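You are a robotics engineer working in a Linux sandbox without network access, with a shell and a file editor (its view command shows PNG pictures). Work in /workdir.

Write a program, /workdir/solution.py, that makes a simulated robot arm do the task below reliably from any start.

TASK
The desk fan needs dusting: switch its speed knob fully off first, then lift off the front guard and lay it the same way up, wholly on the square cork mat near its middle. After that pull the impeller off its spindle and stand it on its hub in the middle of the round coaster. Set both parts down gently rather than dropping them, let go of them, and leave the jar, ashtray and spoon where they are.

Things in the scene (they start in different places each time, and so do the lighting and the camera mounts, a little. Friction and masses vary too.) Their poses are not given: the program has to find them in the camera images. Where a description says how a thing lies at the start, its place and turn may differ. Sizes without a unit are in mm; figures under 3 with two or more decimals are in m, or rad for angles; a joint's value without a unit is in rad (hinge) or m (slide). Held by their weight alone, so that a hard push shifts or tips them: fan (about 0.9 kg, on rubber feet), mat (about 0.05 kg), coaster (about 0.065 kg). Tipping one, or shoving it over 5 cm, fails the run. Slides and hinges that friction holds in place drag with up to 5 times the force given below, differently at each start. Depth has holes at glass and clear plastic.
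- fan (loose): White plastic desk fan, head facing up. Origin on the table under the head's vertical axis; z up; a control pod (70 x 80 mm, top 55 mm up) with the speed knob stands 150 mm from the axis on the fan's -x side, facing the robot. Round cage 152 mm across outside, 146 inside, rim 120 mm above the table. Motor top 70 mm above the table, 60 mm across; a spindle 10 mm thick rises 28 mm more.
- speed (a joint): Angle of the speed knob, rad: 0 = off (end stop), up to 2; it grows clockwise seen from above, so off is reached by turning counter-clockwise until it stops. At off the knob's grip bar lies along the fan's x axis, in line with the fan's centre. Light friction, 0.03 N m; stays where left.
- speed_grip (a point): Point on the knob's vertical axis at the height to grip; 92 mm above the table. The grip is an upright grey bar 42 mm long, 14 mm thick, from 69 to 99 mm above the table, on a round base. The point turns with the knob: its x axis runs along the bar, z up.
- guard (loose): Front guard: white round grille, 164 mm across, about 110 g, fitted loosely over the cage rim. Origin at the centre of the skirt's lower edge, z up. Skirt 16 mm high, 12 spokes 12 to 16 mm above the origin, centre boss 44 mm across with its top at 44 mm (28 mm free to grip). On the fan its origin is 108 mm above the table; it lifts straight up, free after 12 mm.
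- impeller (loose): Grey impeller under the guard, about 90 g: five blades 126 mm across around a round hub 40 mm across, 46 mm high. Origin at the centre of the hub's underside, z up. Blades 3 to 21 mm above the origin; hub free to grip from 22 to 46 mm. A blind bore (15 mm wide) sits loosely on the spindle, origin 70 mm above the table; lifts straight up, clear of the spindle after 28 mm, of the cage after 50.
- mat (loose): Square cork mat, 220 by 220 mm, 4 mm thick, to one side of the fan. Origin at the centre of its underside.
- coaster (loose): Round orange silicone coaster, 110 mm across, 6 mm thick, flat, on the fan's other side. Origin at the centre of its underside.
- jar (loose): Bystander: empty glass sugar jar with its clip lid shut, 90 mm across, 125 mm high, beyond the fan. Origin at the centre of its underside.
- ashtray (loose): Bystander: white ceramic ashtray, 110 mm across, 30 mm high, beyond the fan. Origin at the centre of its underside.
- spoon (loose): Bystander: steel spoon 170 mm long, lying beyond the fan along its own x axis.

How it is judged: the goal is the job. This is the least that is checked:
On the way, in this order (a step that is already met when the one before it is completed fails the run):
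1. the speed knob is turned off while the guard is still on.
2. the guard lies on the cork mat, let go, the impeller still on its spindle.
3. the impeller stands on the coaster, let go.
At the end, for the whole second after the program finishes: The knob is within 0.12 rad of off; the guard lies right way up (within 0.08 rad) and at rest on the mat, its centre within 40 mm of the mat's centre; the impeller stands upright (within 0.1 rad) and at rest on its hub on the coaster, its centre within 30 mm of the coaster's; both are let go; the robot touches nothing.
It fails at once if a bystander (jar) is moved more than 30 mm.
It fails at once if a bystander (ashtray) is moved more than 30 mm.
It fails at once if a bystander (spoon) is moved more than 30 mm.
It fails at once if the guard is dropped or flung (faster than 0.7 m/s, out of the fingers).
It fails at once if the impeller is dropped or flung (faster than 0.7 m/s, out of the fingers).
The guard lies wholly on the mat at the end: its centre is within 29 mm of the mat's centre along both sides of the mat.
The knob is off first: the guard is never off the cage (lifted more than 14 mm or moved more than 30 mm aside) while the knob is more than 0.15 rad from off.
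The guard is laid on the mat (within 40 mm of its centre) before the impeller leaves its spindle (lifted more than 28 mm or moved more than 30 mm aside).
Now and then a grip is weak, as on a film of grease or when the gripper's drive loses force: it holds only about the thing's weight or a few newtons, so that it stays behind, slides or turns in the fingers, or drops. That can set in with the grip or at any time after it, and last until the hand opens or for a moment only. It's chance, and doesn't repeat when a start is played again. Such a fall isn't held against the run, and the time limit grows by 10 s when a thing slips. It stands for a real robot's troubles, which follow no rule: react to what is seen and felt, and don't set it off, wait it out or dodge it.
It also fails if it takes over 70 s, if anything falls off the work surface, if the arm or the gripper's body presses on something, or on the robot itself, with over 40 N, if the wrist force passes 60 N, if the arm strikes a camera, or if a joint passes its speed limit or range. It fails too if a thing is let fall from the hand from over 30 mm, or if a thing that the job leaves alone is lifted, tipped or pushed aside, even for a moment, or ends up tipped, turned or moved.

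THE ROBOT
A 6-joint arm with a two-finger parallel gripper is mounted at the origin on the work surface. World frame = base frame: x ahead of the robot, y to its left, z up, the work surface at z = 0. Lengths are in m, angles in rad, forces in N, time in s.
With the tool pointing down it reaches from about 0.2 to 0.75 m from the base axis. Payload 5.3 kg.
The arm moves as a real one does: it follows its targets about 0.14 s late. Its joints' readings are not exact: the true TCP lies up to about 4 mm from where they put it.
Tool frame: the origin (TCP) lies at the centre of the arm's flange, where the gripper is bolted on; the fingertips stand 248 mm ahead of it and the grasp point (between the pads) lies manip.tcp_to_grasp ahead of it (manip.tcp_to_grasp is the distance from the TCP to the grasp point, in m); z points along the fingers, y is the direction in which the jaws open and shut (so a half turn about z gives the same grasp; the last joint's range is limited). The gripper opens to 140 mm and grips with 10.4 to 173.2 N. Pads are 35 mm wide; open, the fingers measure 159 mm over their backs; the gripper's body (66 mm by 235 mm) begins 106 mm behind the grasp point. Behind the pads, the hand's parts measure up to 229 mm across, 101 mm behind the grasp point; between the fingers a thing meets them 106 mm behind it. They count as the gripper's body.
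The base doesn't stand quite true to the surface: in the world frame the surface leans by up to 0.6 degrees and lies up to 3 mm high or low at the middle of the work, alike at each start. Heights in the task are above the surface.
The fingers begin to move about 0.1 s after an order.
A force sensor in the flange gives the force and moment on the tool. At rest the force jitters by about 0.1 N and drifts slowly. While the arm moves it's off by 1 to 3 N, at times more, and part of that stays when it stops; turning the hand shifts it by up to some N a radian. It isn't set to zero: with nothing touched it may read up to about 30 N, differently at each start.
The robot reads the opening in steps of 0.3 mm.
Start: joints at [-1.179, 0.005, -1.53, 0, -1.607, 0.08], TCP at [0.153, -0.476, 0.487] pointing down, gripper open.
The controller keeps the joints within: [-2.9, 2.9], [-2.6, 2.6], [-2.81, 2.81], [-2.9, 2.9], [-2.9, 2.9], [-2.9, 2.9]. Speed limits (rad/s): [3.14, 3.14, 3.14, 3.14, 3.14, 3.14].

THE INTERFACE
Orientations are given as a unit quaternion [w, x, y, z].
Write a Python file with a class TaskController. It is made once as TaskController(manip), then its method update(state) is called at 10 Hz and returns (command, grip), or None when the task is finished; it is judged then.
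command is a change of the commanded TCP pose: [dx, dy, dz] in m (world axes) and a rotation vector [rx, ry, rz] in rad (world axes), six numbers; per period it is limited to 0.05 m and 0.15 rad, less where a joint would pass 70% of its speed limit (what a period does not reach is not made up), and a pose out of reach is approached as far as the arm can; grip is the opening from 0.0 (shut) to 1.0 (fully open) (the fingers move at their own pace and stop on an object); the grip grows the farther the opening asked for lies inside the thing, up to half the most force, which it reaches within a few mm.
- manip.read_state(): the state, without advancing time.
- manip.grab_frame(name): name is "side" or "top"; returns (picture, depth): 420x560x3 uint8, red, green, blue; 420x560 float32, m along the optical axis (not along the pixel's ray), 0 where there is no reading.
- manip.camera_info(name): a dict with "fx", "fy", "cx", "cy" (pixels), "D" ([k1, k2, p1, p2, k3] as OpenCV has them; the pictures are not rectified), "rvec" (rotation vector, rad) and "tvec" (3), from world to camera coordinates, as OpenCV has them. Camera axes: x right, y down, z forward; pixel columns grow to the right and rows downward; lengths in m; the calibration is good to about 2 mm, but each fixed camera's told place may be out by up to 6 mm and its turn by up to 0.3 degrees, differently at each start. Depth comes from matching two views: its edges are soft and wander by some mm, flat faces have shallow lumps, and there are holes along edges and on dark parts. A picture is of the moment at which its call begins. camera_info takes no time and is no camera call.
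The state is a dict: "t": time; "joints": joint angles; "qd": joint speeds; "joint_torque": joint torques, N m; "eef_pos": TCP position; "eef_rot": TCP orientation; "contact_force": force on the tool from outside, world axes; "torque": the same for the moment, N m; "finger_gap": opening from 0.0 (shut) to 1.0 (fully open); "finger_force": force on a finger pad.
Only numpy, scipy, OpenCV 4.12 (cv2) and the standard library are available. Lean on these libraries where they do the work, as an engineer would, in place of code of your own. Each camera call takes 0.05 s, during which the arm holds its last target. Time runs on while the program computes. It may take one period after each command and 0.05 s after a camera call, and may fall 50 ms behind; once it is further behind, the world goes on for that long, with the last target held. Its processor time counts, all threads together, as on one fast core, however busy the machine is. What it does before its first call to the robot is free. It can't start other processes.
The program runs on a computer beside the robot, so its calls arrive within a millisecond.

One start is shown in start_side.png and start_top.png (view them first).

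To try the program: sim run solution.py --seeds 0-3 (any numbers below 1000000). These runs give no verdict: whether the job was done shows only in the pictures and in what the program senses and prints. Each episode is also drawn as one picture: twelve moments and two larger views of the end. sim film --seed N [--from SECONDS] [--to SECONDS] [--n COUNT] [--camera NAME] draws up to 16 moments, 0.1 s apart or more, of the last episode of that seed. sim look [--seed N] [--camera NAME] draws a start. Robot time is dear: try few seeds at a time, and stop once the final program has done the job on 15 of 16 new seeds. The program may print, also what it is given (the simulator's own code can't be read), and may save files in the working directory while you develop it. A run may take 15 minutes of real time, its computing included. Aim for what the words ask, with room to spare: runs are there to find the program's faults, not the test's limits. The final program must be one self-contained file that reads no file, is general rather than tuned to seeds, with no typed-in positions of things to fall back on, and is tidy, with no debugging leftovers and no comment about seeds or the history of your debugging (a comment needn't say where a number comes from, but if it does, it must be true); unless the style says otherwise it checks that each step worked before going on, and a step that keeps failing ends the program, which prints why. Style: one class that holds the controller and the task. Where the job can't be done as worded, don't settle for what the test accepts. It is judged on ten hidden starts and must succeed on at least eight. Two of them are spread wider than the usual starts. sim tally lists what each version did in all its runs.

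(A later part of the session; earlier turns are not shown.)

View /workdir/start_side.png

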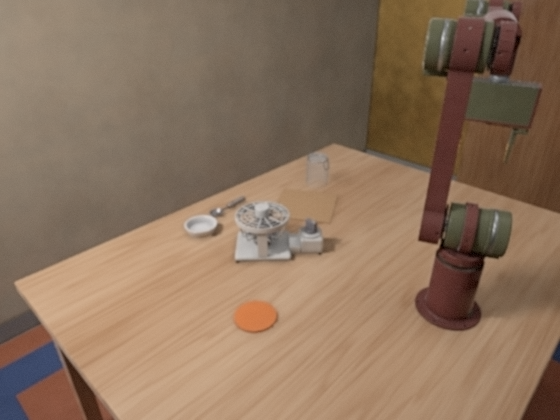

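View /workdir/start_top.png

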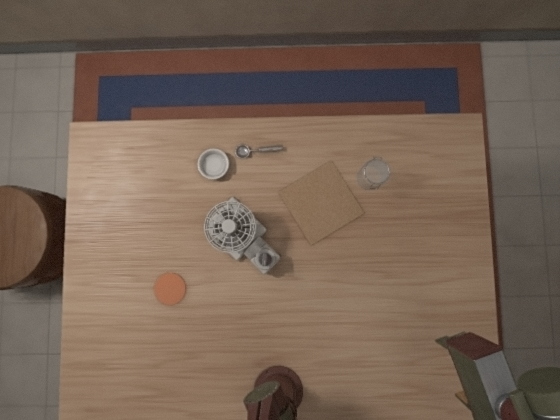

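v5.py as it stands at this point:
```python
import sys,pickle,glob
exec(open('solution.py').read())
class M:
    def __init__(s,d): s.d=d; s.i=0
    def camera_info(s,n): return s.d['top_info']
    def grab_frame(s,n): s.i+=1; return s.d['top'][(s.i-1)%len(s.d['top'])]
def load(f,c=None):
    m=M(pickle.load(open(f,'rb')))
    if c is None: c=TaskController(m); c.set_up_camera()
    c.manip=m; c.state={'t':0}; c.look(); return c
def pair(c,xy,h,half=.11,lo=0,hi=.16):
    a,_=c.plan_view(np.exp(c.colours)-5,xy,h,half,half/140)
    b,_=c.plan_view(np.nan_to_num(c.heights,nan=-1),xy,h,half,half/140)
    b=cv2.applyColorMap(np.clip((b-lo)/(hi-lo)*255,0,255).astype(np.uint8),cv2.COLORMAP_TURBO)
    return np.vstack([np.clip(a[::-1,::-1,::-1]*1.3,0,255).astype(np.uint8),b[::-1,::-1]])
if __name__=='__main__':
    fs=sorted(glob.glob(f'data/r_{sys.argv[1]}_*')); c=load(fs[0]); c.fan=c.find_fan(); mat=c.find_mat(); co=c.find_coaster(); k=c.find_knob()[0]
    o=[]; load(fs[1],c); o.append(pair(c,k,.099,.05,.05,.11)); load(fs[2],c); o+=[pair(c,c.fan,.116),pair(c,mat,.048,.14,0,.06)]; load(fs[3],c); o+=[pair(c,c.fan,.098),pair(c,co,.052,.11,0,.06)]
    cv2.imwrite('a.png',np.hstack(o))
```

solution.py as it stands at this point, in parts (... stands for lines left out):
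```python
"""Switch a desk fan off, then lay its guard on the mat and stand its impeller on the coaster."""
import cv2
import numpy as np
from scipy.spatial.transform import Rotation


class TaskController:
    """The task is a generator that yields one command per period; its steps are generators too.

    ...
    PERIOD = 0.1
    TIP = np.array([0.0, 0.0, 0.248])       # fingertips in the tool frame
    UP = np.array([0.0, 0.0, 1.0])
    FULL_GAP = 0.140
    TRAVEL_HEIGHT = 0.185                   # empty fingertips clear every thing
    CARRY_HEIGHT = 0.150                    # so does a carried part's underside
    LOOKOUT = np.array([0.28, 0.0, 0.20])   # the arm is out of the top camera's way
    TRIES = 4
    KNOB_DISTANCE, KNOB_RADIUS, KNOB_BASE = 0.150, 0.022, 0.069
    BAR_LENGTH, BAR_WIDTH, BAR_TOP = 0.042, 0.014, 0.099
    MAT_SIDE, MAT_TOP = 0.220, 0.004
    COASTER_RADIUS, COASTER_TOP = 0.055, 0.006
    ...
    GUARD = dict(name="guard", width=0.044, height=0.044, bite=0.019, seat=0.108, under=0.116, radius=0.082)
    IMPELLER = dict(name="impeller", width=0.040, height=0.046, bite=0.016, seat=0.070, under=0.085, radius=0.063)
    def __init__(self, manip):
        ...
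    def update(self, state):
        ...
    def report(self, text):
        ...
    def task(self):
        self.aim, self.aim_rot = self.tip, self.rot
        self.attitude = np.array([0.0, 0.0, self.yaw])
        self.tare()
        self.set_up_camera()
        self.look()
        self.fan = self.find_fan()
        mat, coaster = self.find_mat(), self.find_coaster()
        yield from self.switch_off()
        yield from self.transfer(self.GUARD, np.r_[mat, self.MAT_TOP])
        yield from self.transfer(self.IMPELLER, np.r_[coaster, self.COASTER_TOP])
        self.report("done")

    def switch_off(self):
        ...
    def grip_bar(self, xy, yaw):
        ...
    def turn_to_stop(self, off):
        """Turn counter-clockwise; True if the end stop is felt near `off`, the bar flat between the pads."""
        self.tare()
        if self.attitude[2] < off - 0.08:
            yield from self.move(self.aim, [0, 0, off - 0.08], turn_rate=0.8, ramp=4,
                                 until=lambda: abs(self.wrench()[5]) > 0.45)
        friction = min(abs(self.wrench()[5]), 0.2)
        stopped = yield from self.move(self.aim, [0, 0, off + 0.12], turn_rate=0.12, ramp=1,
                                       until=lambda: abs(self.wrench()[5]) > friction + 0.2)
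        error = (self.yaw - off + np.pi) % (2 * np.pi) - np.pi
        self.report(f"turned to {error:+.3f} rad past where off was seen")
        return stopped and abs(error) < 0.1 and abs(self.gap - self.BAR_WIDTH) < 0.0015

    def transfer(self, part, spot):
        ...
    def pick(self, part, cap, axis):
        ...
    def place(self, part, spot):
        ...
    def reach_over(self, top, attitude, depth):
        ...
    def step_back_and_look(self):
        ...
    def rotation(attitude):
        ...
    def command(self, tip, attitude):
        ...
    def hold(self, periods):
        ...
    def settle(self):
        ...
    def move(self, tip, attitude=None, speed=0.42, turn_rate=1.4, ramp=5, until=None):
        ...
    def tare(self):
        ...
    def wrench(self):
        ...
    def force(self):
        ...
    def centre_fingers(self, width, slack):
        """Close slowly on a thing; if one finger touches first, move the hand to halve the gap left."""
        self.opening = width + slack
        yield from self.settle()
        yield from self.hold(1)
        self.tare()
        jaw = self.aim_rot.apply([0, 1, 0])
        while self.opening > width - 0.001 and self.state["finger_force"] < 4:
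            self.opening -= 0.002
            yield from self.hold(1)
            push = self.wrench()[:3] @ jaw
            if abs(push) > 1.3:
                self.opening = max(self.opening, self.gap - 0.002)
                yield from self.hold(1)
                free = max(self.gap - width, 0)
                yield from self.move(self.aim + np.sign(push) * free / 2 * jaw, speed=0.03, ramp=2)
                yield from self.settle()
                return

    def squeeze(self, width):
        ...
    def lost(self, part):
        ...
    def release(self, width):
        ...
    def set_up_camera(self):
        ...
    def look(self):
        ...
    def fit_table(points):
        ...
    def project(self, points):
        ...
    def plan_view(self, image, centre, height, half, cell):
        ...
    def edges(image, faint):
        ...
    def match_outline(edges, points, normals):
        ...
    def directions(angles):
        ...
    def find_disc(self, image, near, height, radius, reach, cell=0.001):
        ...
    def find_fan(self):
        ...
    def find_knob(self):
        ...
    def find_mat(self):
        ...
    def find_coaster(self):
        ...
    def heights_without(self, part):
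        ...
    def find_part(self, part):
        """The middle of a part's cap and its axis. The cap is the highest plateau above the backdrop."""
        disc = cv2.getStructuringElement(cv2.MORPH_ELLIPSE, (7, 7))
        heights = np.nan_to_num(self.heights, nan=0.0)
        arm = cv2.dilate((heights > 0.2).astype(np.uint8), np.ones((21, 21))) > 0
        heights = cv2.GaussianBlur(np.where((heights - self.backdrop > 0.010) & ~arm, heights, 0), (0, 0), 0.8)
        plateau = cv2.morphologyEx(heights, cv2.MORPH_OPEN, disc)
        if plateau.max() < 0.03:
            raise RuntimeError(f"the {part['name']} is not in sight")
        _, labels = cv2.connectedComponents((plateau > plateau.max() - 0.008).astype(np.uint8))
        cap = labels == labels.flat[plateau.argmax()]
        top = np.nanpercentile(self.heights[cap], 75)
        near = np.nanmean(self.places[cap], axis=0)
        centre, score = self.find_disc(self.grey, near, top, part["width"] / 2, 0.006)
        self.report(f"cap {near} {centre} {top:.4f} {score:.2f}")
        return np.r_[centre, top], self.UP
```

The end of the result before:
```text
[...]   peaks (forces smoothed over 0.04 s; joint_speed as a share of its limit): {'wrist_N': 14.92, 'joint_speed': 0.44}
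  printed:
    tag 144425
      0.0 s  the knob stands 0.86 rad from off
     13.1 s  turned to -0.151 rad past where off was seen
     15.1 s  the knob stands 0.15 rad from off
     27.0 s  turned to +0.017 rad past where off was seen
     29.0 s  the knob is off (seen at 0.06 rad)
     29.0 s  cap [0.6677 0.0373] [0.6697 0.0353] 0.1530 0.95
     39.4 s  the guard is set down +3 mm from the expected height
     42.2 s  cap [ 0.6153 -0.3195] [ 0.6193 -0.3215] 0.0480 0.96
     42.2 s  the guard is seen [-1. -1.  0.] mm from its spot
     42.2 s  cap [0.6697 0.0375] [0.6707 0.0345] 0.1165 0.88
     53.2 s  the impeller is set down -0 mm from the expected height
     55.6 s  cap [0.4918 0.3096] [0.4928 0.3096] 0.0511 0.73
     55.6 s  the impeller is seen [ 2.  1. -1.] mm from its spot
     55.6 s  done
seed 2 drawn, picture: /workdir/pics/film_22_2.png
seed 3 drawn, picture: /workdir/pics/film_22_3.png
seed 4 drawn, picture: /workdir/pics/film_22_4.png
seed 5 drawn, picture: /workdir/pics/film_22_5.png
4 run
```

```bash
cd /workdir; awk '$1>6 && $1<14.3' data/log_144425.txt | sed 's/switch_off>//;s/transfer>//' | grep -v 'grip_bar>move'; echo; awk '$1>10.5 && $1<15' data/log_355930.txt| sed 's/switch_off>//;s/transfer>//'
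```

```text
6.1 tip 518.7 24.8 82.5 err -0.2 -0.1 -0.5 yaw 0.784 F -0.1 0.1 0.1 Tz 0.00 gap 60.1/56.0 ff 0.0 grip_bar>centre_fingers>hold
6.2 tip 518.7 24.8 82.5 err -0.2 -0.1 -0.5 yaw 0.784 F -0.1 0.2 0.1 Tz -0.00 gap 58.2/54.0 ff 0.0 grip_bar>centre_fingers>hold
6.3 tip 518.7 24.8 82.5 err -0.2 -0.1 -0.5 yaw 0.784 F -0.1 0.0 0.0 Tz 0.00 gap 56.2/52.0 ff 0.0 grip_bar>centre_fingers>hold
6.4 tip 518.7 24.8 82.5 err -0.2 -0.1 -0.5 yaw 0.784 F -0.2 0.3 0.1 Tz 0.00 gap 54.2/50.0 ff 0.0 grip_bar>centre_fingers>hold
6.5 tip 518.7 24.8 82.5 err -0.2 -0.1 -0.5 yaw 0.784 F -0.1 0.0 -0.0 Tz 0.01 gap 52.2/48.0 ff 0.0 grip_bar>centre_fingers>hold
6.6 tip 518.7 24.8 82.5 err -0.2 -0.1 -0.5 yaw 0.784 F -0.1 0.0 -0.2 Tz -0.00 gap 50.2/46.0 ff 0.0 grip_bar>centre_fingers>hold
6.7 tip 518.6 25.3 82.5 err -0.1 -0.6 -0.5 yaw 0.784 F -0.1 0.2 0.2 Tz -0.00 gap 48.2/44.0 ff 0.0 grip_bar>centre_fingers>hold
6.8 tip 518.6 25.4 82.4 err -0.1 -0.6 -0.4 yaw 0.784 F -0.1 0.3 0.1 Tz -0.01 gap 46.2/42.0 ff 0.0 grip_bar>centre_fingers>hold
6.9 tip 518.6 25.4 82.5 err -0.1 -0.6 -0.5 yaw 0.784 F -0.3 0.3 0.1 Tz -0.00 gap 44.2/40.0 ff 0.0 grip_bar>centre_fingers>hold
7.0 tip 518.7 25.4 82.5 err -0.1 -0.6 -0.5 yaw 0.784 F -0.4 1.5 0.3 Tz -0.00 gap 42.2/40.2 ff 0.4 grip_bar>centre_fingers>hold
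7.1 tip 518.8 25.3 82.5 err -0.3 -0.6 -0.5 yaw 0.784 F -1.6 2.8 -0.3 Tz 0.00 gap 41.2/40.2 ff 54.5 grip_bar>centre_fingers>move
7.2 tip 518.8 25.3 82.5 err -0.3 -0.6 -0.5 yaw 0.784 F -1.8 2.4 -0.5 Tz 0.02 gap 41.2/40.2 ff 48.6 grip_bar>centre_fingers>move
7.3 tip 518.8 25.3 82.5 err -0.3 -0.6 -0.5 yaw 0.784 F -2.1 2.8 -0.4 Tz 0.01 gap 41.2/40.2 ff 48.6 grip_bar>centre_fingers>settle>hold
7.4 tip 518.8 25.3 82.5 err -0.3 -0.6 -0.5 yaw 0.784 F -1.8 2.6 -0.6 Tz 0.01 gap 41.2/40.2 ff 48.6 grip_bar>centre_fingers>settle>hold
8.9 tip 518.8 25.4 82.4 err -0.2 -0.7 -0.4 yaw -0.702 F -1.8 -1.7 -0.2 Tz 0.87 gap 70.1/44.0 ff 0.0 grip_bar>centre_fingers>settle>hold
9.0 tip 518.8 25.4 82.5 err -0.2 -0.7 -0.5 yaw -0.758 F -1.7 -1.3 0.1 Tz 0.91 gap 70.1/44.0 ff 0.0 grip_bar>centre_fingers>settle>hold
9.1 tip 518.8 25.4 82.5 err -0.2 -0.7 -0.5 yaw -0.779 F -2.0 -1.5 0.0 Tz 0.91 gap 52.2/44.0 ff 0.0 grip_bar>centre_fingers>settle>hold
9.2 tip 518.8 25.4 82.5 err -0.2 -0.7 -0.5 yaw -0.785 F -1.8 -1.7 0.0 Tz 0.91 gap 44.9/44.0 ff 0.0 grip_bar>centre_fingers>settle>hold
9.3 tip 518.8 25.4 82.5 err -0.2 -0.7 -0.5 yaw -0.787 F -1.8 -1.7 0.1 Tz 0.92 gap 44.2/44.0 ff 0.0 grip_bar>centre_fingers>hold
9.4 tip 518.8 25.4 82.5 err -0.2 -0.7 -0.5 yaw -0.787 F 0.0 0.0 0.0 Tz 0.00 gap 43.9/42.0 ff 0.0 grip_bar>centre_fingers>hold
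9.5 tip 518.8 25.4 82.5 err -0.2 -0.7 -0.5 yaw -0.788 F 0.2 0.2 0.0 Tz -0.01 gap 43.9/40.0 ff 0.0 grip_bar>centre_fingers>hold
9.6 tip 518.8 25.4 82.5 err -0.2 -0.7 -0.5 yaw -0.788 F 0.0 0.2 0.1 Tz -0.01 gap 42.2/38.0 ff 0.0 grip_bar>centre_fingers>hold
9.7 tip 518.7 25.4 82.4 err -0.2 -0.7 -0.4 yaw -0.788 F 0.4 0.1 0.2 Tz -0.00 gap 40.2/36.0 ff 0.0 grip_bar>centre_fingers>hold
9.8 tip 518.8 25.4 82.5 err -0.2 -0.7 -0.5 yaw -0.788 F 0.4 -0.0 0.2 Tz -0.01 gap 38.2/34.0 ff 0.0 grip_bar>centre_fingers>hold
9.9 tip 518.8 25.4 82.5 err -0.2 -0.7 -0.5 yaw -0.788 F 0.1 -0.1 -0.0 Tz 0.01 gap 36.2/32.0 ff 0.0 grip_bar>centre_fingers>hold
10.0 tip 518.8 25.2 82.5 err -0.3 -0.5 -0.5 yaw -0.788 F 0.4 0.1 0.1 Tz -0.00 gap 34.2/30.0 ff 0.0 grip_bar>centre_fingers>hold
10.1 tip 518.9 24.6 82.5 err -0.4 0.1 -0.5 yaw -0.787 F 0.5 0.2 0.3 Tz 0.00 gap 32.2/28.0 ff 0.0 grip_bar>centre_fingers>hold
10.2 tip 518.9 24.6 82.6 err -0.4 0.1 -0.6 yaw -0.787 F 0.5 -0.3 0.3 Tz 0.01 gap 30.2/26.0 ff 0.0 grip_bar>centre_fingers>hold
10.3 tip 518.9 24.6 82.6 err -0.4 0.2 -0.6 yaw -0.787 F 0.6 0.0 0.3 Tz -0.00 gap 28.2/24.0 ff 0.0 grip_bar>centre_fingers>hold
10.4 tip 518.9 24.6 82.6 err -0.4 0.1 -0.6 yaw -0.787 F 0.3 -0.2 0.3 Tz 0.00 gap 26.3/22.0 ff 0.0 grip_bar>centre_fingers>hold
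10.5 tip 518.9 24.6 82.6 err -0.4 0.1 -0.6 yaw -0.787 F 0.4 0.1 0.5 Tz 0.00 gap 24.3/20.0 ff 0.0 grip_bar>centre_fingers>hold
10.6 tip 518.9 24.6 82.6 err -0.4 0.1 -0.6 yaw -0.787 F 0.5 0.1 0.4 Tz -0.00 gap 22.3/18.0 ff 0.0 grip_bar>centre_fingers>hold
10.7 tip 518.9 24.6 82.6 err -0.4 0.2 -0.6 yaw -0.787 F 0.3 0.0 0.4 Tz 0.00 gap 20.3/16.0 ff 0.0 grip_bar>centre_fingers>hold
10.8 tip 518.9 24.6 82.5 err -0.4 0.2 -0.5 yaw -0.787 F 1.0 -0.2 -0.5 Tz 0.01 gap 18.3/14.0 ff 0.3 grip_bar>centre_fingers>hold
10.9 tip 518.5 23.8 82.2 err 0.0 0.9 -0.2 yaw -0.787 F -0.8 3.6 -3.2 Tz 0.05 gap 16.3/14.3 ff 1.6 grip_bar>centre_fingers>hold
11.0 tip 518.4 23.4 82.2 err 0.1 1.3 -0.2 yaw -0.787 F -2.1 6.2 -6.5 Tz 0.03 gap 14.3/14.3 ff 3.5 grip_bar>centre_fingers>move
11.1 tip 518.4 23.4 82.2 err 0.0 1.2 -0.2 yaw -0.787 F -1.7 6.4 -6.8 Tz 0.03 gap 14.3/14.3 ff 3.3 grip_bar>centre_fingers>move
11.2 tip 518.4 23.4 82.2 err 0.0 1.2 -0.2 yaw -0.787 F -1.6 6.4 -6.5 Tz 0.04 gap 14.3/14.3 ff 3.3 grip_bar>centre_fingers>settle>hold
11.3 tip 518.4 23.4 82.2 err 0.0 1.2 -0.2 yaw -0.787 F -1.8 6.6 -6.5 Tz 0.03 gap 14.3/14.3 ff 3.3 grip_bar>centre_fingers>settle>hold
11.4 tip 518.4 23.4 82.2 err 0.0 1.2 -0.2 yaw -0.787 F -1.8 6.4 -6.6 Tz 0.03 gap 14.3/12.0 ff 3.3 grip_bar>squeeze>hold
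11.5 tip 518.4 23.4 82.2 err 0.0 1.2 -0.2 yaw -0.787 F -1.7 6.6 -6.5 Tz 0.04 gap 14.3/12.0 ff 3.3 grip_bar>squeeze>hold
11.6 tip 518.3 23.4 82.2 err 0.1 1.3 -0.2 yaw -0.787 F 0.0 0.0 0.0 Tz 0.00 gap 13.6/12.0 ff 72.8 turn_to_stop>move
11.7 tip 518.3 23.4 82.2 err 0.1 1.3 -0.2 yaw -0.787 F -0.1 0.2 -0.1 Tz 0.00 gap 13.6/12.0 ff 72.8 turn_to_stop>move
11.8 tip 518.3 23.4 82.2 err 0.1 1.3 -0.2 yaw -0.772 F -0.5 0.5 0.3 Tz -0.01 gap 13.6/12.0 ff 72.7 turn_to_stop>move
11.9 tip 518.3 23.4 82.2 err 0.1 1.3 -0.2 yaw -0.739 F 0.1 -0.3 -0.0 Tz -0.02 gap 13.6/12.0 ff 72.7 turn_to_stop>move
12.0 tip 518.3 23.4 82.2 err 0.1 1.2 -0.2 yaw -0.687 F -0.1 -1.8 0.7 Tz -0.05 gap 13.6/12.0 ff 72.7 turn_to_stop>move
12.1 tip 518.4 23.4 82.2 err 0.0 1.2 -0.2 yaw -0.618 F 0.0 -3.4 1.4 Tz -0.10 gap 13.6/12.0 ff 72.6 turn_to_stop>move
12.2 tip 518.4 23.4 82.2 err 0.0 1.2 -0.2 yaw -0.543 F 0.9 -4.0 0.9 Tz -0.15 gap 13.6/12.0 ff 72.6 turn_to_stop>move
12.3 tip 518.4 23.5 82.2 err 0.0 1.2 -0.2 yaw -0.466 F 1.0 -5.4 2.1 Tz -0.21 gap 13.6/12.0 ff 72.5 turn_to_stop>move
12.4 tip 518.4 23.5 82.2 err -0.0 1.1 -0.2 yaw -0.388 F 1.9 -6.6 1.4 Tz -0.25 gap 13.6/12.0 ff 72.5 turn_to_stop>move
12.5 tip 518.4 23.5 82.2 err -0.0 1.1 -0.2 yaw -0.310 F 1.9 -8.3 2.3 Tz -0.31 gap 13.6/12.0 ff 72.5 turn_to_stop>move
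12.6 tip 518.4 23.6 82.2 err -0.0 1.1 -0.2 yaw -0.232 F 2.5 -8.9 2.1 Tz -0.36 gap 13.6/12.0 ff 72.4 turn_to_stop>move
12.7 tip 518.4 23.6 82.2 err -0.0 1.0 -0.2 yaw -0.157 F 3.0 -9.5 2.6 Tz -0.42 gap 13.6/12.0 ff 72.4 turn_to_stop>move
12.8 tip 518.4 23.6 82.2 err -0.0 1.0 -0.2 yaw -0.095 F 3.8 -10.6 1.8 Tz -0.47 gap 13.6/12.0 ff 72.3 turn_to_stop>move
12.9 tip 518.4 23.6 82.2 err -0.0 1.0 -0.2 yaw -0.062 F 3.9 -11.3 2.1 Tz -0.49 gap 13.6/12.0 ff 72.4 turn_to_stop>move
13.0 tip 518.4 23.6 82.2 err -0.0 1.0 -0.2 yaw -0.076 F 3.8 -11.3 2.2 Tz -0.58 gap 13.6/12.0 ff 72.4 turn_to_stop>move
13.1 tip 518.4 23.6 82.2 err -0.0 1.0 -0.2 yaw -0.081 F 4.2 -11.2 2.1 Tz -0.60 gap 13.6/38.0 ff 72.4 release>hold
13.2 tip 518.4 23.6 82.2 err -0.0 1.0 -0.2 yaw -0.081 F 4.1 -10.9 2.4 Tz -0.59 gap 13.6/38.0 ff 72.4 release>hold
13.3 tip 518.4 23.5 82.1 err 0.1 1.1 -0.1 yaw -0.079 F 7.1 -5.7 11.2 Tz -0.54 gap 30.9/38.0 ff 0.0 release>hold
13.4 tip 518.3 23.5 82.1 err 0.1 1.2 6.3 yaw -0.078 F 7.1 -4.0 11.2 Tz -0.53 gap 37.2/38.0 ff 0.0 step_back_and_look>move
13.5 tip 518.3 23.5 82.1 err 0.1 1.2 19.2 yaw -0.077 F 7.2 -4.5 11.3 Tz -0.54 gap 37.9/38.0 ff 0.0 step_back_and_look>move
13.6 tip 516.6 23.3 83.1 err 1.8 1.4 37.6 yaw -0.076 F 6.6 -4.6 12.6 Tz -0.54 gap 37.9/38.0 ff 0.0 step_back_and_look>move
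13.7 tip 515.2 23.1 92.2 err 3.2 1.5 54.2 yaw -0.076 F 6.6 -4.1 13.6 Tz -0.56 gap 37.9/38.0 ff 0.0 step_back_and_look>move
13.8 tip 516.5 23.2 110.5 err 1.9 1.4 55.2 yaw -0.076 F 7.3 -4.3 11.7 Tz -0.55 gap 37.9/38.0 ff 0.0 step_back_and_look>move
13.9 tip 517.4 23.3 133.2 err 1.0 1.3 45.3 yaw -0.076 F 7.0 -4.5 10.0 Tz -0.56 gap 37.9/38.0 ff 0.0 step_back_and_look>move
14.0 tip 518.0 23.4 153.9 err 0.4 1.2 31.1 yaw -0.076 F 7.7 -4.4 9.8 Tz -0.55 gap 37.9/38.0 ff 0.0 step_back_and_look>move
14.1 tip 518.1 23.4 169.0 err -7.7 0.4 16.5 yaw -0.076 F 6.8 -4.4 10.6 Tz -0.55 gap 37.9/38.0 ff 0.0 step_back_and_look>move
14.2 tip 517.4 23.3 178.7 err -22.9 -1.1 7.8 yaw -0.076 F 8.1 -5.3 9.4 Tz -0.54 gap 37.9/38.0 ff 0.0 step_back_and_look>move

10.6 tip 430.5 89.5 81.3 err -0.6 -0.4 0.7 yaw -1.167 F -0.3 -0.1 0.5 Tz -0.00 gap 26.3/26.2 ff 0.0 grip_bar>centre_fingers>settle>hold
10.7 tip 430.6 89.5 81.9 err -0.7 -0.4 0.1 yaw -1.167 F -0.4 -0.4 0.4 Tz -0.00 gap 26.3/12.0 ff 0.0 grip_bar>squeeze>hold
10.8 tip 430.7 89.5 82.3 err -0.8 -0.4 -0.3 yaw -1.167 F -0.5 -0.2 0.3 Tz -0.00 gap 26.3/12.0 ff 0.0 grip_bar>squeeze>hold
10.9 tip 430.2 89.3 82.4 err -0.3 -0.3 -0.4 yaw -1.167 F 0.1 4.0 -0.4 Tz 0.01 gap 14.6/12.0 ff 1.6 grip_bar>squeeze>hold
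11.0 tip 429.7 89.1 82.4 err 0.2 0.0 -0.4 yaw -1.167 F 0.0 0.0 0.0 Tz 0.00 gap 13.6/12.0 ff 72.5 turn_to_stop>move
11.1 tip 429.7 89.0 82.4 err 0.2 0.1 -0.4 yaw -1.164 F -1.6 -0.2 -0.0 Tz 0.06 gap 13.6/12.0 ff 72.5 turn_to_stop>move
11.2 tip 429.7 89.0 82.4 err 0.2 0.1 -0.4 yaw -1.149 F -2.1 -0.0 0.1 Tz 0.07 gap 13.6/12.0 ff 72.5 turn_to_stop>move
11.3 tip 429.7 88.9 82.4 err 0.2 0.2 -0.4 yaw -1.117 F -2.6 -0.1 -0.5 Tz 0.08 gap 13.6/12.0 ff 72.5 turn_to_stop>move
11.4 tip 429.8 88.8 82.4 err 0.2 0.3 -0.4 yaw -1.066 F -1.7 0.3 0.1 Tz 0.08 gap 13.6/12.0 ff 72.5 turn_to_stop>move
11.5 tip 429.8 88.8 82.4 err 0.2 0.3 -0.4 yaw -0.999 F -2.1 -0.0 -0.2 Tz 0.07 gap 13.6/12.0 ff 72.5 turn_to_stop>move
11.6 tip 429.8 88.8 82.4 err 0.2 0.3 -0.4 yaw -0.926 F -2.1 -0.7 0.2 Tz 0.09 gap 13.6/12.0 ff 72.5 turn_to_stop>move
11.7 tip 429.8 88.8 82.4 err 0.2 0.3 -0.4 yaw -0.851 F -2.5 -0.1 0.2 Tz 0.09 gap 13.6/12.0 ff 72.5 turn_to_stop>move
11.8 tip 429.8 88.8 82.4 err 0.2 0.3 -0.4 yaw -0.776 F -2.5 -1.2 -0.5 Tz 0.08 gap 13.6/12.0 ff 72.5 turn_to_stop>move
11.9 tip 429.8 88.8 82.4 err 0.2 0.3 -0.4 yaw -0.700 F -2.3 -1.3 -0.5 Tz 0.10 gap 13.6/12.0 ff 72.5 turn_to_stop>move
12.0 tip 429.7 88.8 82.4 err 0.2 0.3 -0.4 yaw -0.625 F -2.5 -1.9 -0.7 Tz 0.10 gap 13.6/12.0 ff 72.5 turn_to_stop>move
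12.1 tip 429.7 88.8 82.4 err 0.2 0.3 -0.4 yaw -0.549 F -2.6 -1.8 0.0 Tz 0.11 gap 13.6/12.0 ff 72.4 turn_to_stop>move
12.2 tip 429.7 88.8 82.4 err 0.2 0.3 -0.4 yaw -0.474 F -2.7 -2.3 -0.0 Tz 0.11 gap 13.6/12.0 ff 72.4 turn_to_stop>move
12.3 tip 429.7 88.8 82.4 err 0.2 0.3 -0.4 yaw -0.398 F -2.4 -1.6 -0.7 Tz 0.11 gap 13.6/12.0 ff 72.4 turn_to_stop>move
12.4 tip 429.7 88.8 82.4 err 0.2 0.3 -0.4 yaw -0.322 F -2.9 -2.6 -0.4 Tz 0.12 gap 13.6/12.0 ff 72.4 turn_to_stop>move
12.5 tip 429.7 88.8 82.4 err 0.2 0.3 -0.4 yaw -0.249 F -2.9 -2.1 -0.6 Tz 0.12 gap 13.6/12.0 ff 72.4 turn_to_stop>move
12.6 tip 429.7 88.8 82.4 err 0.2 0.3 -0.4 yaw -0.189 F -2.5 -2.8 -0.4 Tz 0.13 gap 13.6/12.0 ff 72.4 turn_to_stop>move
12.7 tip 429.7 88.8 82.4 err 0.2 0.3 -0.4 yaw -0.146 F -2.9 -2.7 -1.0 Tz 0.12 gap 13.6/12.0 ff 72.4 turn_to_stop>move
12.8 tip 429.7 88.8 82.4 err 0.2 0.3 -0.4 yaw -0.119 F -2.6 -3.3 -0.7 Tz 0.13 gap 13.6/12.0 ff 72.4 turn_to_stop>move
12.9 tip 429.7 88.8 82.4 err 0.2 0.3 -0.4 yaw -0.103 F -3.0 -3.1 -0.9 Tz 0.13 gap 13.6/12.0 ff 72.4 turn_to_stop>move
13.0 tip 429.7 88.8 82.4 err 0.2 0.3 -0.4 yaw -0.089 F -3.0 -2.9 -0.8 Tz 0.13 gap 13.6/12.0 ff 72.4 turn_to_stop>move
13.1 tip 429.7 88.8 82.4 err 0.2 0.3 -0.4 yaw -0.077 F -2.5 -2.8 -1.0 Tz 0.13 gap 13.6/12.0 ff 72.4 turn_to_stop>move
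13.2 tip 429.8 88.6 82.4 err 0.1 0.5 -0.4 yaw -0.066 F -2.0 -3.0 -0.5 Tz 0.13 gap 13.6/12.0 ff 72.4 turn_to_stop>move
13.3 tip 429.8 88.3 82.4 err 0.2 0.8 -0.4 yaw -0.055 F 0.9 -1.9 2.6 Tz 0.14 gap 13.6/12.0 ff 72.5 turn_to_stop>move
13.4 tip 429.7 88.2 82.4 err 0.2 0.9 -0.4 yaw -0.043 F 1.3 -1.7 3.5 Tz 0.13 gap 13.6/12.0 ff 72.5 turn_to_stop>move
13.5 tip 429.7 88.2 82.4 err 0.2 0.9 -0.4 yaw -0.031 F 1.2 -1.6 3.5 Tz 0.14 gap 13.6/12.0 ff 72.5 turn_to_stop>move
13.6 tip 429.7 88.2 82.4 err 0.2 0.9 -0.4 yaw -0.020 F 0.9 -1.5 3.6 Tz 0.24 gap 13.6/12.0 ff 72.5 turn_to_stop>move
13.7 tip 429.7 88.2 82.4 err 0.2 0.9 -0.4 yaw -0.009 F 0.6 1.0 2.7 Tz 0.61 gap 13.6/12.0 ff 72.6 turn_to_stop>move
13.8 tip 429.7 88.1 82.4 err 0.2 0.9 -0.4 yaw -0.001 F 0.4 1.8 2.6 Tz 0.63 gap 13.6/38.0 ff 72.6 release>hold
13.9 tip 429.7 88.1 82.4 err 0.2 0.9 -0.4 yaw -0.002 F 0.0 2.0 2.9 Tz 0.59 gap 13.6/38.0 ff 72.5 release>hold
14.0 tip 429.7 88.2 82.5 err 0.2 0.9 -0.5 yaw -0.005 F -0.1 0.1 -0.1 Tz 0.10 gap 30.9/38.0 ff 0.0 release>hold
14.1 tip 429.8 88.2 82.5 err 0.2 0.9 6.0 yaw -0.007 F 0.3 0.3 -0.7 Tz 0.10 gap 37.2/38.0 ff 0.0 step_back_and_look>move
14.2 tip 429.8 88.2 82.6 err 0.1 0.9 18.7 yaw -0.008 F -0.3 0.2 0.1 Tz 0.10 gap 37.9/38.0 ff 0.0 step_back_and_look>move
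14.3 tip 429.3 88.1 85.3 err 0.6 1.0 35.3 yaw -0.008 F -0.5 0.4 2.2 Tz 0.11 gap 37.9/38.0 ff 0.0 step_back_and_look>move
14.4 tip 428.9 87.9 96.6 err 1.1 1.2 49.8 yaw -0.009 F 0.4 0.9 1.6 Tz 0.11 gap 37.9/38.0 ff 0.0 step_back_and_look>move
14.5 tip 429.6 88.1 114.6 err 0.3 0.9 51.1 yaw -0.009 F -0.2 0.7 0.9 Tz 0.10 gap 37.9/38.0 ff 0.0 step_back_and_look>move
14.6 tip 430.2 88.3 137.1 err -0.3 0.8 41.5 yaw -0.009 F -0.7 -0.1 -1.1 Tz 0.11 gap 37.9/38.0 ff 0.0 step_back_and_look>move
14.7 tip 430.7 88.4 157.6 err -0.7 0.6 27.4 yaw -0.009 F 0.1 -0.1 -1.8 Tz 0.10 gap 37.9/38.0 ff 0.0 step_back_and_look>move
14.8 tip 430.7 88.4 172.5 err -6.7 -2.9 13.1 yaw -0.009 F -0.5 -0.0 -2.2 Tz 0.11 gap 37.9/38.0 ff 0.0 step_back_and_look>move
14.9 tip 429.8 88.2 181.3 err -17.9 -9.8 5.5 yaw -0.009 F 1.0 0.1 -1.6 Tz 0.10 gap 37.9/38.0 ff 0.0 step_back_and_look>move
```

```bash
cd /workdir; cat > edit.py <<'E'
s=open('solution.py').read()
a=s.index('        self.tare()\n        if self.attitude[2] < off'); b=s.index('        error = (self.yaw - off')
s=s[:a]+'''        # The torque reading drifts as the hand turns, so only a quick rise counts.
        torques = deque([self.state["torque"][2]], maxlen=4)

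        def rise():
            torques.append(self.state["torque"][2])
            return torques[0] - torques[-1]

        stopped = self.attitude[2] < off - 0.08 and (yield from self.move(
            self.aim, [0, 0, off - 0.08], turn_rate=0.7, ramp=4, until=lambda: rise() > 0.45))
        stopped = stopped or (yield from self.move(
            self.aim, [0, 0, off + 0.12], turn_rate=0.12, ramp=1, until=lambda: rise() > 0.22))
'''+s[b:]
s=s.replace('import cv2\n','from collections import deque\n\nimport cv2\n')
s=s.replace('''            self.opening -= 0.002
''','''            self.opening -= 0.0015
''').replace('''                self.opening = max(self.opening, self.gap - 0.002)
                yield from self.hold(1)
                free = max(self.gap - width, 0)
''','''                self.opening = self.gap + 0.002
                free = max(self.gap - width, 0)
''')
s=s.replace('part["width"] / 2, 0.006)','part["width"] / 2, 0.009)')
open('solution.py','w').write(s)
E
python3 edit.py
cat > drop.py <<'E'
exec(open('/workdir/dev.py').read())
Dev=TaskController
import json
CFG=json.load(open('/workdir/drop.json'))
class TaskController(Dev):
    left=0; done=(); cur=None
    def place(s,part,spot):
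        s.cur=part['name']
        yield from super().place(part,spot)
        s.cur=None
    def update(s,st):
        r=super().update(st)
        if s.cur and s.cur not in s.done:
            opts=CFG.get(s.tag,CFG['*']); d=opts.get(s.cur)
            if d is not None and np.linalg.norm(s.tip[:2]-s.fan-s.offset)>=d:
                s.done+=(s.cur,); s.left=2; print('DROP',s.cur,st['t'],np.linalg.norm(s.tip[:2]-s.fan-s.offset))
        if s.left and r is not None:
            s.left-=1; return r[0],(s.opening+.005)/.14
        return r
E
echo '{"*":{"guard":0.01},"134172":{"guard":0.04},"130325":{"guard":0.08},"144425":{"impeller":0.01}}' > drop.json; sim run drop.py --seeds 2-5
```

```text
seed 2: ran (43.16 s, 0.66 s of it while the program computed)
  peaks (forces smoothed over 0.04 s; joint_speed as a share of its limit): {'wrist_N': 9.8, 'joint_speed': 0.42}
  printed:
    tag 355930
      0.0 s  the knob stands 1.14 rad from off
     14.8 s  turned to +0.029 rad past where off was seen
     16.7 s  the knob is off (seen at 0.04 rad)
     16.7 s  cap [0.5891 0.0875] [0.5871 0.0865] 0.1523 0.95
    DROP guard 22.9583 0.012678312562316454
     23.4 s  the guard slipped
     25.4 s  cap [ 0.6044 -0.0542] [ 0.6044 -0.0532] 0.1071 0.81
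     25.4 s  the guard is seen [-26. 132.  59.] mm from its spot
     28.4 s  the fingers met something on the way down
     30.8 s  cap [ 0.6044 -0.0543] [ 0.6044 -0.0543] 0.1070 0.83
     30.8 s  the guard is seen [-26. 131.  59.] mm from its spot
     33.9 s  the fingers met something on the way down
     36.3 s  cap [ 0.6056 -0.0546] [ 0.6036 -0.0536] 0.1069 0.84
     36.3 s  the guard is seen [-27. 131.  59.] mm from its spot
     39.3 s  the fingers met something on the way down
     41.7 s  cap [ 0.605  -0.0553] [ 0.604  -0.0533] 0.1064 0.86
     41.7 s  the guard is seen [-26. 132.  58.] mm from its spot
    Stopped at 41.7 s: the guard could not be set down on its spot
seed 3: ran (43.54 s, 0.64 s of it while the program computed)
  peaks (forces smoothed over 0.04 s; joint_speed as a share of its limit): {'wrist_N': 32.46, 'joint_speed': 0.42}
  printed:
    tag 134172
      0.0 s  the knob stands 1.23 rad from off
     15.0 s  turned to +0.017 rad past where off was seen
     16.9 s  the knob is off (seen at 0.01 rad)
     16.9 s  cap [0.6305 0.0486] [0.6315 0.0516] 0.1517 0.95
    DROP guard 23.5417 0.050248248252129694
     23.9 s  the guard slipped
     26.1 s  cap [0.6017 0.1773] [0.6037 0.1843] 0.0973 0.56
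     26.1 s  the guard is seen [  57. -195.   49.] mm from its spot
     28.9 s  the fingers met something on the way down
     31.4 s  cap [0.6022 0.1784] [0.6042 0.1844] 0.0979 0.55
     31.4 s  the guard is seen [  57. -195.   50.] mm from its spot
     34.2 s  the fingers met something on the way down
     36.7 s  cap [0.6017 0.1772] [0.5987 0.1842] 0.0983 0.58
     36.7 s  the guard is seen [  52. -195.   50.] mm from its spot
     39.5 s  the fingers met something on the way down
     42.0 s  cap [0.604  0.1784] [0.6    0.1844] 0.0972 0.45
     42.0 s  the guard is seen [  53. -195.   49.] mm from its spot
    Stopped at 42.0 s: the guard could not be set down on its spot
seed 4: ran (54.88 s, 0.68 s of it while the program computed)
  peaks (forces smoothed over 0.04 s; joint_speed as a share of its limit): {'wrist_N': 12.63, 'joint_speed': 0.42}
  printed:
    tag 130325
      0.0 s  the knob stands 0.99 rad from off
     14.8 s  turned to +0.029 rad past where off was seen
     16.7 s  the knob is off (seen at 0.06 rad)
     16.7 s  cap [0.5795 0.0687] [0.5805 0.0717] 0.1524 0.95
    DROP guard 23.375 0.10635204617816094
     23.8 s  the guard slipped
     25.8 s  cap [0.4607 0.2157] [0.4617 0.2167] 0.0463 0.96
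     25.8 s  the guard is seen [  97. -123.   -2.] mm from its spot
     37.6 s  the guard is set down +2 mm from the expected height
     40.1 s  cap [0.3669 0.3368] [0.3669 0.3378] 0.0466 0.96
     40.1 s  the guard is seen [ 2. -1. -1.] mm from its spot
     40.1 s  cap [0.5799 0.0685] [0.5829 0.0715] 0.1168 0.83
     50.9 s  the impeller is set down +2 mm from the expected height
     53.4 s  cap [ 0.5913 -0.2194] [ 0.5933 -0.2174] 0.0509 0.95
     53.4 s  the impeller is seen [-1.  0. -1.] mm from its spot
     53.4 s  done
seed 5: ran (62.12 s, 0.62 s of it while the program computed)
  peaks (forces smoothed over 0.04 s; joint_speed as a share of its limit): {'wrist_N': 18.49, 'joint_speed': 0.42}
  printed:
    tag 144425
      0.0 s  the knob stands 0.86 rad from off
     14.7 s  turned to +0.018 rad past where off was seen
     16.7 s  the knob is off (seen at 0.06 rad)
     16.7 s  cap [0.6671 0.0376] [0.6681 0.0366] 0.1530 0.95
     27.4 s  the guard is set down +3 mm from the expected height
     30.2 s  cap [ 0.615  -0.3206] [ 0.62   -0.3226] 0.0472 0.96
     30.2 s  the guard is seen [-1. -2. -1.] mm from its spot
     30.2 s  cap [0.6682 0.0379] [0.6692 0.0359] 0.1168 0.85
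    DROP impeller 37.1167 0.01191779421911756
     37.5 s  the impeller slipped
     39.6 s  cap [0.649  0.0663] [0.644  0.0663] 0.1470 0.29
     39.6 s  the impeller is seen [ 153. -242.   95.] mm from its spot
     42.2 s  the fingers met something on the way down
     44.6 s  cap [0.6544 0.0553] [0.6574 0.0543] 0.1454 0.32
     44.6 s  the impeller is seen [ 167. -254.   93.] mm from its spot
     50.5 s  the impeller slipped
     52.7 s  cap [0.6559 0.056 ] [0.6579 0.055 ] 0.1438 0.56
     52.7 s  the impeller is seen [ 167. -253.   92.] mm from its spot
     58.4 s  the impeller slipped
     60.6 s  cap [0.6574 0.0557] [0.6594 0.0547] 0.1437 0.59
     60.6 s  the impeller is seen [ 169. -254.   92.] mm from its spot
    Stopped at 60.6 s: the impeller could not be set down on its spot
seed 2 drawn, picture: /workdir/pics/film_26_2.png
seed 3 drawn, picture: /workdir/pics/film_26_3.png
seed 4 drawn, picture: /workdir/pics/film_26_4.png
seed 5 drawn, picture: /workdir/pics/film_26_5.png
4 run
```

```bash
cd /workdir; cp -r data/r_355930_2.pkl data/d_g1.pkl; cp data/r_134172_2.pkl data/d_g2.pkl; cp data/r_130325_2.pkl data/d_g3.pkl; cp data/r_144425_3.pkl data/d_i1.pkl; cp data/r_144425_5.pkl data/d_i2.pkl
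python3 - <<'E'
from v5 import *
o=[]
for f,xy,h in (('g1',(.604,-.03),.1),('g2',(.6,.16),.1),('g3',(.46,.21),.047),('i1',(.66,.05),.14),('i2',(.66,.05),.14)):
    c=load(f'data/d_{f}.pkl'); o.append(cv2.resize(pair(c,np.array(xy),h,.13),None,fx=1.3,fy=1.3))
cv2.imwrite('a.png',np.hstack(o))
E
sim film --seed 2 --from 22.8 --to 24.5 --n 12 --camera side;  sim film --seed 5 --from 37 --to 60 --n 12 --camera side
```

View /workdir/a.png

```text
picture: /workdir/pics/part_0_2.png
picture: /workdir/pics/part_1_5.png
```

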